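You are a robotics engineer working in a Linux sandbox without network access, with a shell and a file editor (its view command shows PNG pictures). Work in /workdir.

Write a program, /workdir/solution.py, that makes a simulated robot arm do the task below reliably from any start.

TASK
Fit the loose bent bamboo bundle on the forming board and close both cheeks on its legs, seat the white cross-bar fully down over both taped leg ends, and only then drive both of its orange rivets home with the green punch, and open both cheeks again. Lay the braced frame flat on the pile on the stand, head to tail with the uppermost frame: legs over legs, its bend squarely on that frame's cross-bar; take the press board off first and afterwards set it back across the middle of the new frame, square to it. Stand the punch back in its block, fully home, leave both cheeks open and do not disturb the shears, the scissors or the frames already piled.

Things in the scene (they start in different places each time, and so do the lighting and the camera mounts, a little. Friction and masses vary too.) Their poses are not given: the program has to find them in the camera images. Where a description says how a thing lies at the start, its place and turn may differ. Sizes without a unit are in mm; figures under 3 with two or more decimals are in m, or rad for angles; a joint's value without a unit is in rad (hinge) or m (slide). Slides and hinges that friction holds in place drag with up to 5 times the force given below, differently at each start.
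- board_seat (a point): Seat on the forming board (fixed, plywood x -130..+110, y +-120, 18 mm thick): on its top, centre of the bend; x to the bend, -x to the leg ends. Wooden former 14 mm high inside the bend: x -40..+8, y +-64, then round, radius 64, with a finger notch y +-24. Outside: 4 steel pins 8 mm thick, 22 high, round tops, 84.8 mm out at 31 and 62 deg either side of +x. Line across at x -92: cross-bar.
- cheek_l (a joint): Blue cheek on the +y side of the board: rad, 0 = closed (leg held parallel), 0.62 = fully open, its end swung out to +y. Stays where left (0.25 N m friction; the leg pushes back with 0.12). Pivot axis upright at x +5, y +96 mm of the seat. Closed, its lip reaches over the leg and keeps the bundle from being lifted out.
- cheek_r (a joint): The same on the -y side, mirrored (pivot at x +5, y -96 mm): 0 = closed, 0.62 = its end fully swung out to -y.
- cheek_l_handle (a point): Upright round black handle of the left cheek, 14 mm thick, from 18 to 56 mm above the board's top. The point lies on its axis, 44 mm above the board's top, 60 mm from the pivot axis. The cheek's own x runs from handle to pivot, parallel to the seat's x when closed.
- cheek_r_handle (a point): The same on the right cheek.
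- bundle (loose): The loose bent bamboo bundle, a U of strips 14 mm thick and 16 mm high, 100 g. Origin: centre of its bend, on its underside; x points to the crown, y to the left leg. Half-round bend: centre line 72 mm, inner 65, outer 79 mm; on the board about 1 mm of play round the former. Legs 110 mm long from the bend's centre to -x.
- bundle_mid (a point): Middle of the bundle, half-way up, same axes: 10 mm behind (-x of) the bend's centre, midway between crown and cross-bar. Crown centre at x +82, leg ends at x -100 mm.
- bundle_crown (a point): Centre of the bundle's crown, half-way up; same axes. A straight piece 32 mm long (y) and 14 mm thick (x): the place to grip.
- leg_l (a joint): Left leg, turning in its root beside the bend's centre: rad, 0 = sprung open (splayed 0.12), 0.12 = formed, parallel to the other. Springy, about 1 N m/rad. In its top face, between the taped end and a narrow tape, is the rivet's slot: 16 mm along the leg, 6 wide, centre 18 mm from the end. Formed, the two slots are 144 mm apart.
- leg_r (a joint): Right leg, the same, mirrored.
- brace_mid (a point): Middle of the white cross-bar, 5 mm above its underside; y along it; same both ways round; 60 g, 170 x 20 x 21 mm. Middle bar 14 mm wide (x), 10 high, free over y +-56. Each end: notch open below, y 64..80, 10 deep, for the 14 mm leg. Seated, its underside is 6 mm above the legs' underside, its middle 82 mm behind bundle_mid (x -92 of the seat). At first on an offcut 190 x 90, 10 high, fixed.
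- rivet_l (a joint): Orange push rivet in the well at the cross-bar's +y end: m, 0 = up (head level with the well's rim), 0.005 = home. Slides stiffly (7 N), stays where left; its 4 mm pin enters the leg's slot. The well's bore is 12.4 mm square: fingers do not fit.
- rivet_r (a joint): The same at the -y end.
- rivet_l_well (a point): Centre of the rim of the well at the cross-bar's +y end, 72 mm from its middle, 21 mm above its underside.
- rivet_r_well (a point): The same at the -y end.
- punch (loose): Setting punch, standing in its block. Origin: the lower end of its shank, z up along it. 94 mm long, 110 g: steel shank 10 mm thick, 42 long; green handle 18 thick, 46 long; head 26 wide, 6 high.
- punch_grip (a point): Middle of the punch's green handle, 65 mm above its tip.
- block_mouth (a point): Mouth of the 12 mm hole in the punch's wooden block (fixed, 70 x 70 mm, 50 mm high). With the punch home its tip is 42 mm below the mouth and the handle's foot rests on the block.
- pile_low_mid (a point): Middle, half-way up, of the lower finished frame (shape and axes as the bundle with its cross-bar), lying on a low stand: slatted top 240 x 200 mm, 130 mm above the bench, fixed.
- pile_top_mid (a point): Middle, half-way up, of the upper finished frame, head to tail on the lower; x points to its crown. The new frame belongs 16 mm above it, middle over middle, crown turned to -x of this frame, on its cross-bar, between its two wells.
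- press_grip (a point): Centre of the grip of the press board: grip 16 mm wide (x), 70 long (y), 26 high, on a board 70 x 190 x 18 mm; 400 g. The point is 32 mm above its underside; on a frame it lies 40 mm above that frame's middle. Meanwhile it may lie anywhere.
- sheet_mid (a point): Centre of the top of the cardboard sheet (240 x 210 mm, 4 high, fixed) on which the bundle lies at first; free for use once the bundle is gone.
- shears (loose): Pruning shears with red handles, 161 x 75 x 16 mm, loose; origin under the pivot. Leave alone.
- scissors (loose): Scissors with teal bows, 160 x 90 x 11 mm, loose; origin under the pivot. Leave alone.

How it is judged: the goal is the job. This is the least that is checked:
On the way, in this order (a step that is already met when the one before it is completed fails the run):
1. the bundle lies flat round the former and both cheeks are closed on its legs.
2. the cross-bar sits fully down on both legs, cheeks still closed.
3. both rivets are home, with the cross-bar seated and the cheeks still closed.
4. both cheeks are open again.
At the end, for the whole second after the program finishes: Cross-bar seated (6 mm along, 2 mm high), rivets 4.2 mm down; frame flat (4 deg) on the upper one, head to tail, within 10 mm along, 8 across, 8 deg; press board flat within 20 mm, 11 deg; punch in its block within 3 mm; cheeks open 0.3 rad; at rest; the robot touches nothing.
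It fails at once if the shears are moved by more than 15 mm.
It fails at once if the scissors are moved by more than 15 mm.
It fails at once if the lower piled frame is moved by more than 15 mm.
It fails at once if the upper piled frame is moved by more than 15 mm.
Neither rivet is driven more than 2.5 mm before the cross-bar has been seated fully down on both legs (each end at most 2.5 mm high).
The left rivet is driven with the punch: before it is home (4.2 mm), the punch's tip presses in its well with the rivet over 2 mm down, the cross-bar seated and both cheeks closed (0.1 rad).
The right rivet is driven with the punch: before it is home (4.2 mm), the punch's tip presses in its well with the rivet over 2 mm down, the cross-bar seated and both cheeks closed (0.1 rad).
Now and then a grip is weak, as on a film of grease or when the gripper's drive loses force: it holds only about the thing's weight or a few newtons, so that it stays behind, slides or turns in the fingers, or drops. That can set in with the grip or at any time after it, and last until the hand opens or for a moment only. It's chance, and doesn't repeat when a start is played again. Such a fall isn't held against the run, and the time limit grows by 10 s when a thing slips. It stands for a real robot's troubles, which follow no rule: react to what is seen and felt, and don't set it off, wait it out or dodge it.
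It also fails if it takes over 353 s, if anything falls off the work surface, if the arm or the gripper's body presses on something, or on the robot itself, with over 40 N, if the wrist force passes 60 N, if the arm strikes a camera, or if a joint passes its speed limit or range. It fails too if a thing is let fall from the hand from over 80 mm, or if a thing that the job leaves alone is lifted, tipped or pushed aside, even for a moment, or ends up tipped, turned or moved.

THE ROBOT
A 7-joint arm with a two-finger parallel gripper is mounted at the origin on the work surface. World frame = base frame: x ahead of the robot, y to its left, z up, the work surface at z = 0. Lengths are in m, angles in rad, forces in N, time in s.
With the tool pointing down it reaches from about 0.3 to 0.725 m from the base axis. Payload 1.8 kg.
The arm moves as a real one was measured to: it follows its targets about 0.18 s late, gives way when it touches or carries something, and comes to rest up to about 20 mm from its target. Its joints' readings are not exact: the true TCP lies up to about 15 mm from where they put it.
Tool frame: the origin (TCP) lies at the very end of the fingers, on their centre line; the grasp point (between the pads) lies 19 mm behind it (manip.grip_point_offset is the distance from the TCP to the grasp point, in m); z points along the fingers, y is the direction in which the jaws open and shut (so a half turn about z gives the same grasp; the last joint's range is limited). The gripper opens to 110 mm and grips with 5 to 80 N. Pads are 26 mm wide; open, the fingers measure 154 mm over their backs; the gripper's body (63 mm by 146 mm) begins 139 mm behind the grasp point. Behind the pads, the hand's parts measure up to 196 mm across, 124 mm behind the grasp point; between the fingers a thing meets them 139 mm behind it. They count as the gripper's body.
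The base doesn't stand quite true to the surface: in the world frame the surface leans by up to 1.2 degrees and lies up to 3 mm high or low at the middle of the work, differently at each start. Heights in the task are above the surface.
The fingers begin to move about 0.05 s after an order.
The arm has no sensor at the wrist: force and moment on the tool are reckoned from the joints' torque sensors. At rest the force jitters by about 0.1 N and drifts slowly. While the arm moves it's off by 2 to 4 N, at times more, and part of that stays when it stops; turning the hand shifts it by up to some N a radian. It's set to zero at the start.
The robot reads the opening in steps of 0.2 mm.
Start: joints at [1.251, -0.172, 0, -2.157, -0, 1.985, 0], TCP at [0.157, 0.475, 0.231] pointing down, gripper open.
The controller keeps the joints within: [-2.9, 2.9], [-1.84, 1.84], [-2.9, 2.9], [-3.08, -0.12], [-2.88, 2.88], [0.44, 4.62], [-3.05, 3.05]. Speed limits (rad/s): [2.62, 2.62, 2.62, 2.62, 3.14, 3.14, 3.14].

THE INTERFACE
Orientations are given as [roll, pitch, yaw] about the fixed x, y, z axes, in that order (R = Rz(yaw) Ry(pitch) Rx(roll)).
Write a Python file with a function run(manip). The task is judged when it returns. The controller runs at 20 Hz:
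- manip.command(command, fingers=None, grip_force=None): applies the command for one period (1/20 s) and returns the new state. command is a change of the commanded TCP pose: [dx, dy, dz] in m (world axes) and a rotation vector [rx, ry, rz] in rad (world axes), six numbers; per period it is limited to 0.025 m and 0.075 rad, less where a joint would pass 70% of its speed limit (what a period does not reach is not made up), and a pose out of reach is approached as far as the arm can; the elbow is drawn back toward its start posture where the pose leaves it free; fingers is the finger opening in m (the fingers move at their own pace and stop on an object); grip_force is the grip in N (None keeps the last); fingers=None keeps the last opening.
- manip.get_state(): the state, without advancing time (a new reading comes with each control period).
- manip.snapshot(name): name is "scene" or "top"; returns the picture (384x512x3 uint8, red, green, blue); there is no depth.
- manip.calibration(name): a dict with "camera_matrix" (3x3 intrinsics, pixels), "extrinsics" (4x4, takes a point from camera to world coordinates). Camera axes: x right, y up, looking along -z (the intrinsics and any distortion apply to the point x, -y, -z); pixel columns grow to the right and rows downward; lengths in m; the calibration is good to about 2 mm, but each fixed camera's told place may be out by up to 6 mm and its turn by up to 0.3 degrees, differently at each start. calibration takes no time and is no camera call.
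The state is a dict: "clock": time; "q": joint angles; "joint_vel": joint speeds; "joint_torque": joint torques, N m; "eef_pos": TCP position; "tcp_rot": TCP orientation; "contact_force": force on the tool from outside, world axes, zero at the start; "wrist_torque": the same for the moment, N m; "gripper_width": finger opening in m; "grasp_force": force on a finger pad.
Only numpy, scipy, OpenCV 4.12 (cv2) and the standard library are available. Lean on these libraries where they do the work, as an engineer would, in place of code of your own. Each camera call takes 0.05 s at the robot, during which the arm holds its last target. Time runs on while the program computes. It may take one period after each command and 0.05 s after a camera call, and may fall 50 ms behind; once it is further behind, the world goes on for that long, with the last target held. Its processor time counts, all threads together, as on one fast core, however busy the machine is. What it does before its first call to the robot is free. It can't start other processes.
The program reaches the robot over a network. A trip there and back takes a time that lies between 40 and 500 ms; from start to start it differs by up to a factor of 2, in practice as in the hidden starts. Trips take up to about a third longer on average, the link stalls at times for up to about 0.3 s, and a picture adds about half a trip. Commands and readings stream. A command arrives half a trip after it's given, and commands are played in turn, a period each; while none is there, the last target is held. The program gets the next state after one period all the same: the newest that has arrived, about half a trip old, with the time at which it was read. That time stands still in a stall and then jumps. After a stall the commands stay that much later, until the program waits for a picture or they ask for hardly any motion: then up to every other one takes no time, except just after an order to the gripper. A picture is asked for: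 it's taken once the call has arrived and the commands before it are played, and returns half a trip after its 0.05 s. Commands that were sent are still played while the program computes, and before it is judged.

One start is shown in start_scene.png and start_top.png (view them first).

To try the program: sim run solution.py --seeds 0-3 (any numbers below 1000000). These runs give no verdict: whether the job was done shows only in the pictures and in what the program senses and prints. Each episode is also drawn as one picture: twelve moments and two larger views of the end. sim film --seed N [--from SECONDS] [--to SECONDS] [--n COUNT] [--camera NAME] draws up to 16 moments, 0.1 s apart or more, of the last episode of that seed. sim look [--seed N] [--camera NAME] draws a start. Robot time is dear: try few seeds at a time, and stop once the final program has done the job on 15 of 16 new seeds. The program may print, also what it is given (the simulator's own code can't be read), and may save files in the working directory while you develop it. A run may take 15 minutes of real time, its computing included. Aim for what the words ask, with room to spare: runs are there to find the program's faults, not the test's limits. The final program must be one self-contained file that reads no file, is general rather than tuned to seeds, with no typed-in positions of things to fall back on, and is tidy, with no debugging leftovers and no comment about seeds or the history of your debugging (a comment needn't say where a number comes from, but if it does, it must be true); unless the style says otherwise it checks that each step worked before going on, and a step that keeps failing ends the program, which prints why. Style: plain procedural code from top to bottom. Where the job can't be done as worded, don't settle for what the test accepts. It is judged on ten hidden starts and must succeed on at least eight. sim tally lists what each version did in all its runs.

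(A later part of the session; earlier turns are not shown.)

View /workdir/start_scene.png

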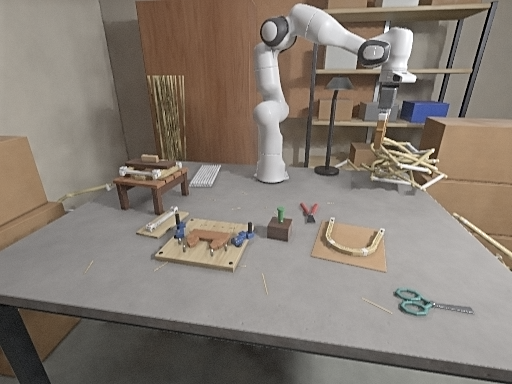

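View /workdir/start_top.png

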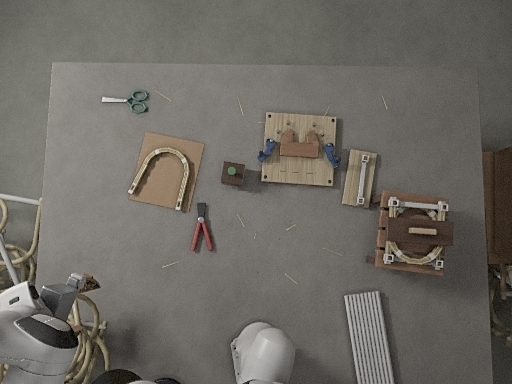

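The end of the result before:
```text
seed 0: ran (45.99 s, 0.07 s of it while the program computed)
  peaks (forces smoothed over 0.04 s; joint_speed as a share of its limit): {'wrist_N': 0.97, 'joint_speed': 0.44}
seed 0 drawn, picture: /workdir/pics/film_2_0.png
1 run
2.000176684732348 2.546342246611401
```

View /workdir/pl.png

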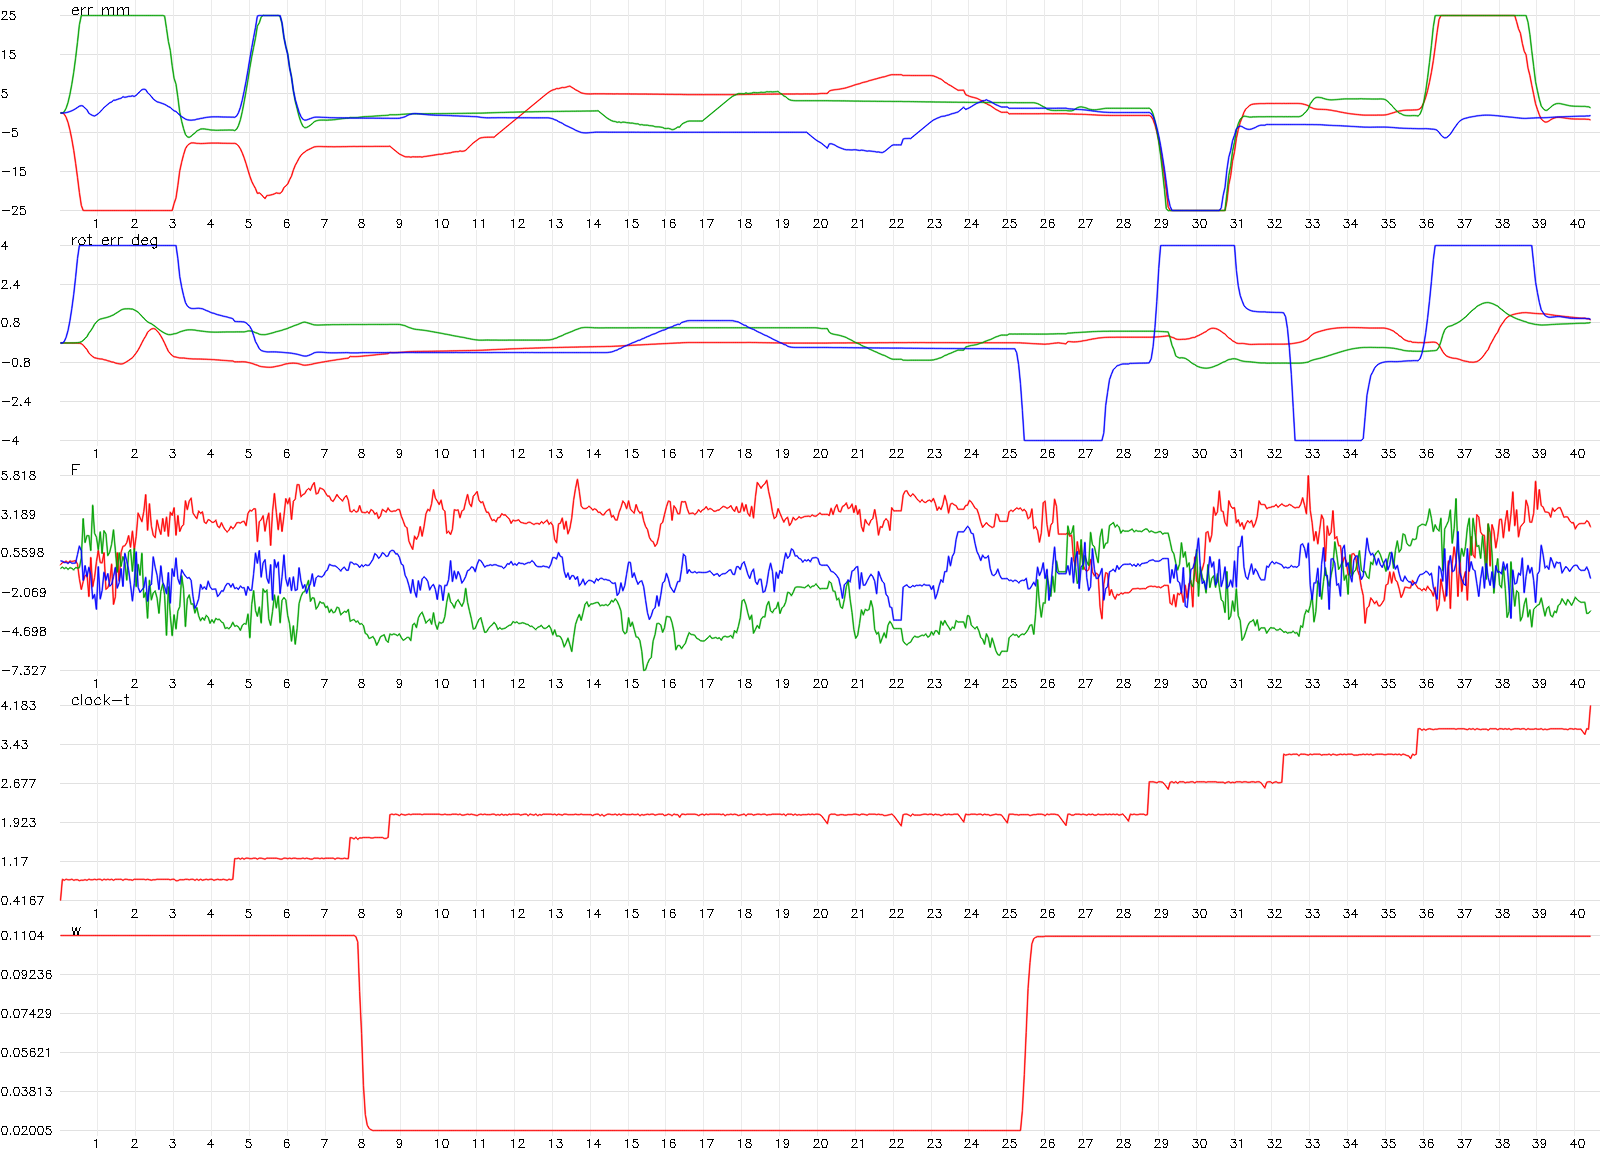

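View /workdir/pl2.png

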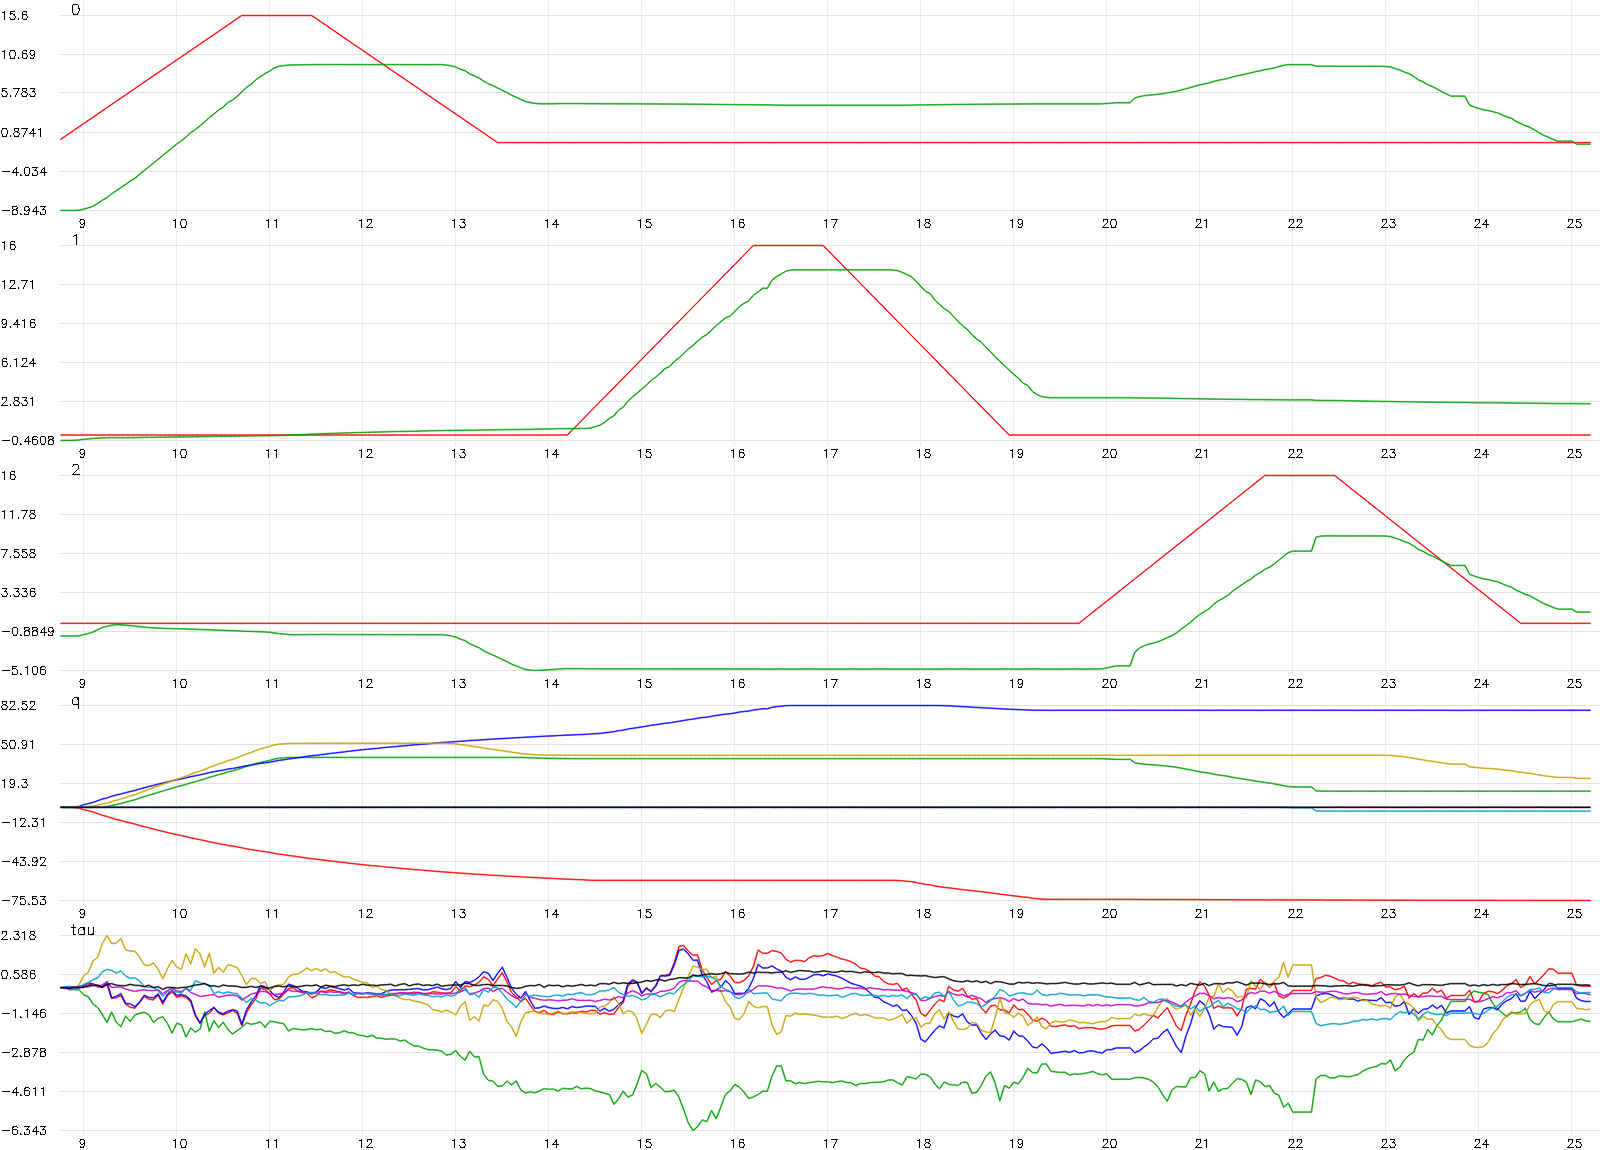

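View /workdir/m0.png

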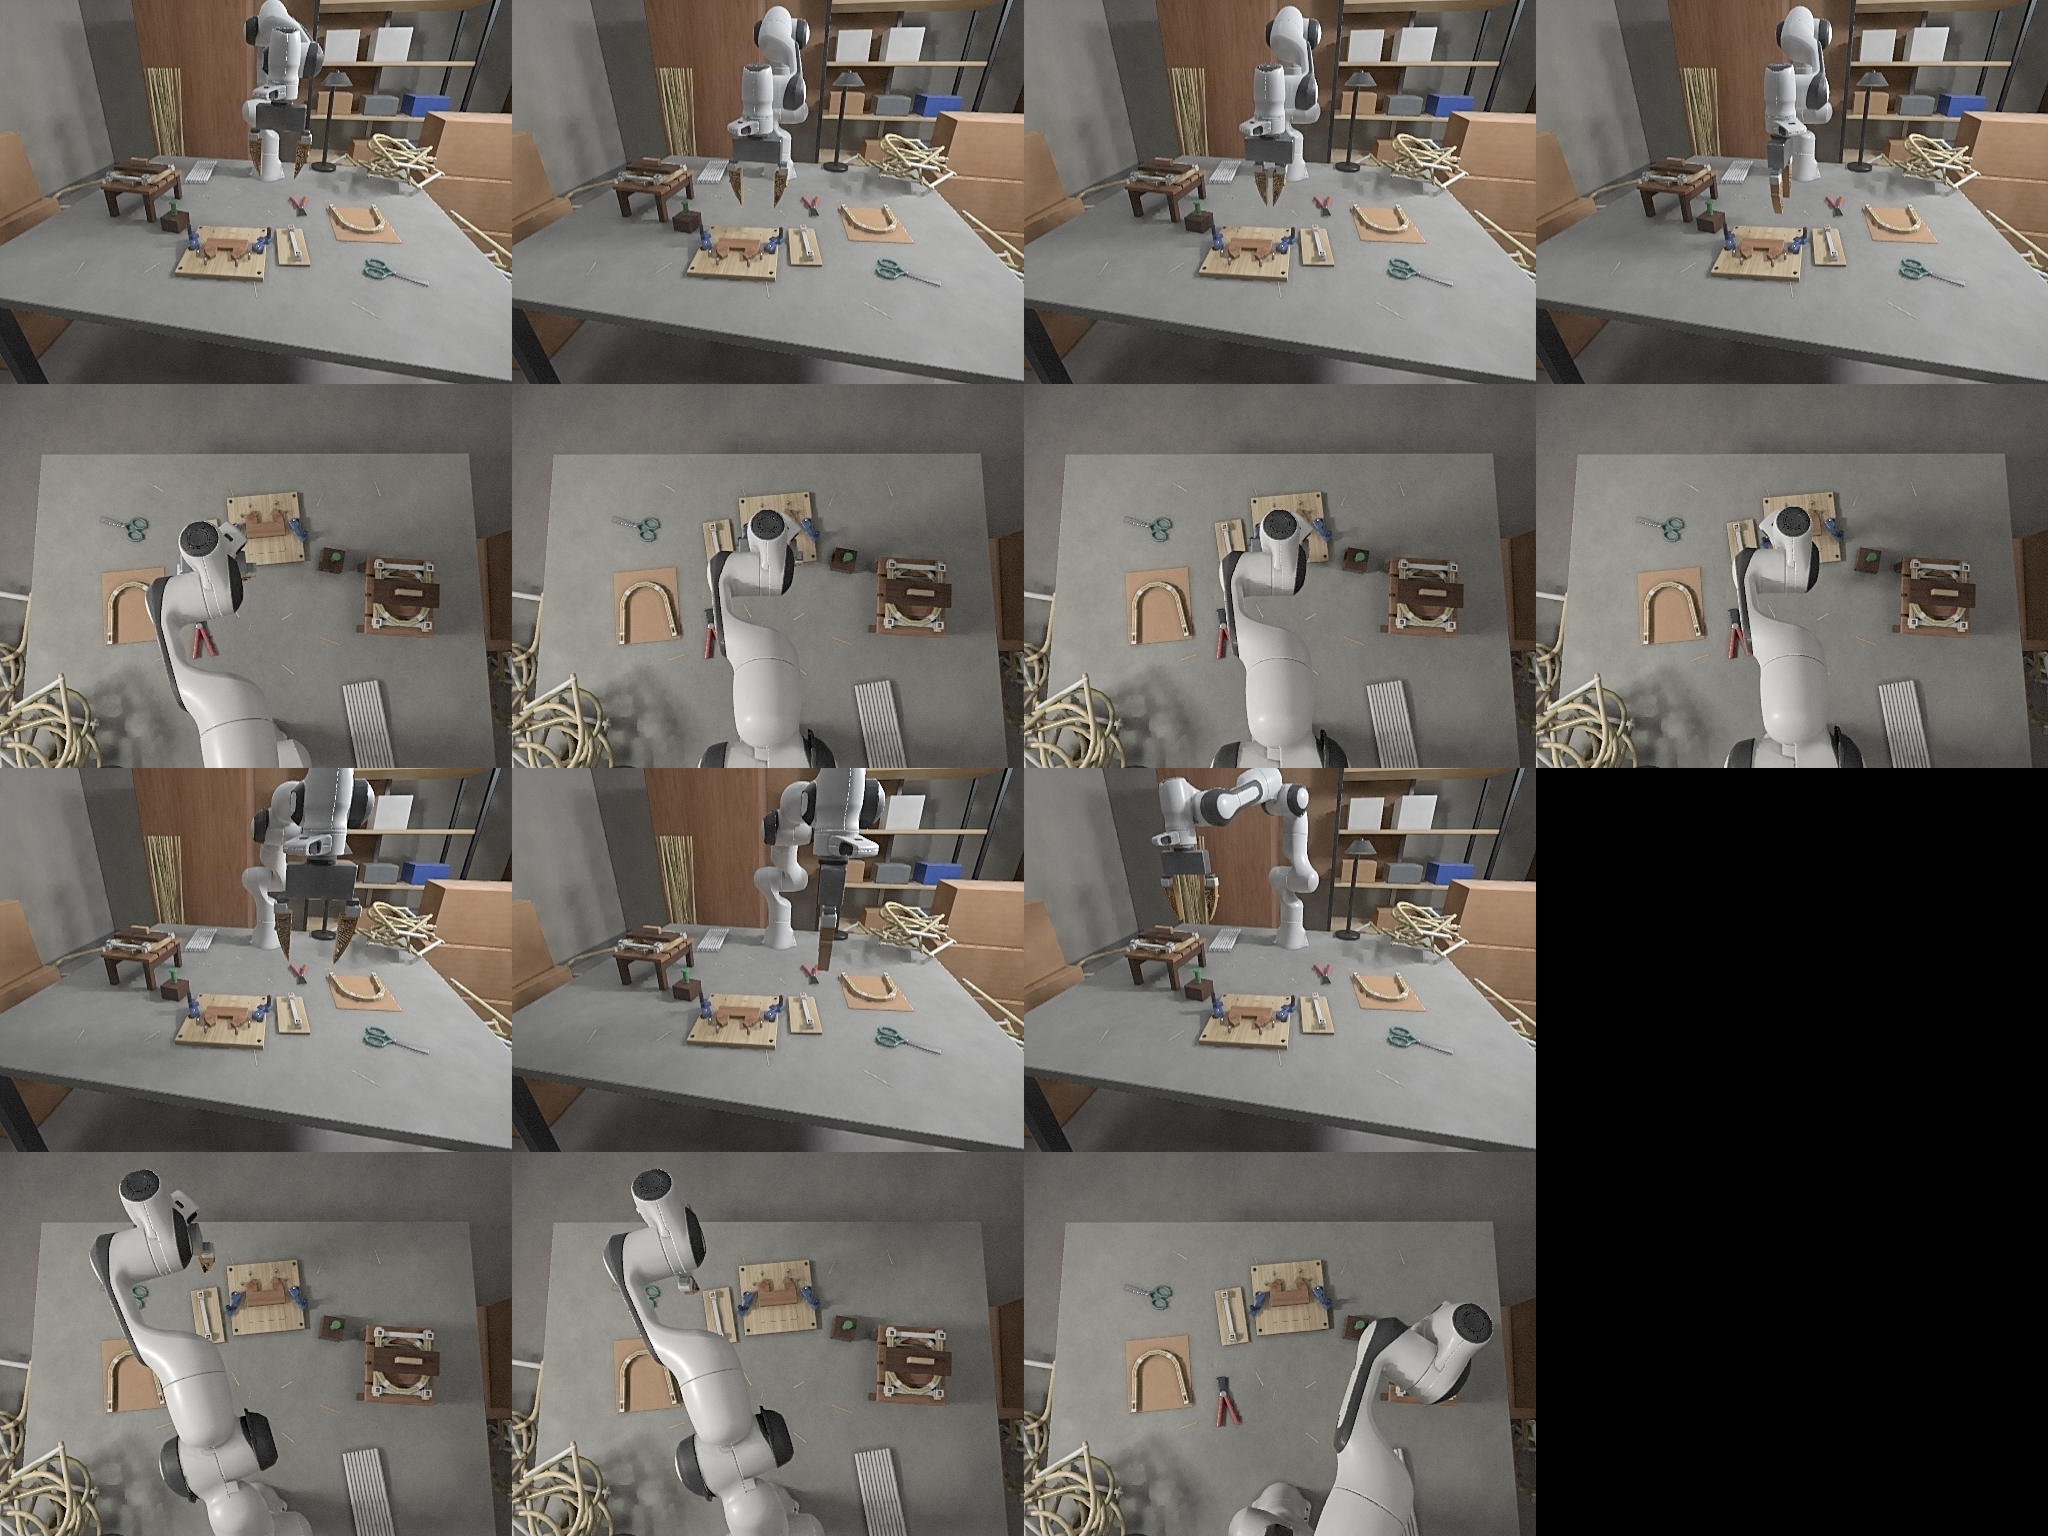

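```bash
cd /workdir; cat > kin.py <<'E'
import numpy as np
DH=[(0,.333,0),(0,0,-1),(0,.316,1),(.0825,0,1),(-.0825,.384,-1),(0,0,1),(.088,0,1)]
def frames(q):
    T=np.eye(4);out=[]
    for (a,d,al),t in zip(DH,q):
        c,s=np.cos(t),np.sin(t);ca,sa=(1,0) if al==0 else (0,al)
        T=T@np.array([[c,-s,0,a],[s*ca,c*ca,-sa,-sa*d],[s*sa,c*sa,ca,ca*d],[0,0,0,1]]);out.append(T)
    return out
E
cat > a2.py <<'E'
import pickle,numpy as np,cv2
from kin import *
from scipy.spatial.transform import Rotation as Ro
np.set_printoptions(precision=4,suppress=True)
log,shots,cal=pickle.load(open('d/e1.pk','rb'))
for sh in shots[1:]:
    s=sh[2];T=np.eye(4);T[:3,:3]=Ro.from_euler('xyz',s['tcp_rot']).as_matrix();T[:3,3]=s['eef_pos']
    D=np.linalg.inv(frames(s['q'])[6])@T;print(s['q'],D[:3,3],Ro.from_matrix(D[:3,:3]).as_rotvec())
z=lambda a,x,y,w,h:cv2.resize(a[y:y+h,x:x+w],None,fx=6,fy=6,interpolation=cv2.INTER_CUBIC)
cv2.imwrite('m0.png',np.vstack([np.hstack([z(shots[6][0],270,60,110,150),z(shots[7][0],270,60,110,150),z(shots[4][0],190,60,110,150)]),np.hstack([z(shots[6][1],110,10,110,120),z(shots[4][1],200,100,110,120),z(shots[1][1],10,264,110,120)])])[...,::-1])
E
python3 a2.py
```

View /workdir/m0.png

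View /workdir/pics/film_2_0.png

```text
[ 1.251  -0.167   0.     -2.1561 -0.      1.9854  0.    ] [ 0.     -0.      0.3483] [ 0.  0. -0.]
[ 0.395  -0.1361 -0.1895 -2.1974 -0.042   2.0528  0.2116] [-0.     -0.      0.3483] [ 0. -0. -0.]
[ 0.1189  0.0893 -0.1176 -2.1765  0.001   2.2519  0.0081] [-0.     -0.      0.3483] [ 0. -0. -0.]
[ 0.0863  0.0893 -0.0848 -2.1763  0.001   2.2519  0.0081] [ 0.     -0.      0.3483] [0. 0. 0.]
[-0.0319  0.1044  0.0325 -2.1528  0.001   2.2488 -1.5569] [0.     0.     0.3483] [0. 0. 0.]
[ 0.2844  0.6047 -0.0099 -1.0551  0.001   1.6735  0.2547] [-0.     -0.      0.3483] [ 0. -0.  0.]
[ 0.225   0.613   0.0852 -1.0444 -0.0507  1.6614 -1.2591] [0.     0.     0.3483] [0. 0. 0.]
[-0.4217 -0.0434 -0.1663 -1.9601 -0.0018  1.8959 -0.6042] [ 0.     -0.      0.3483] [0. 0. 0.]
```

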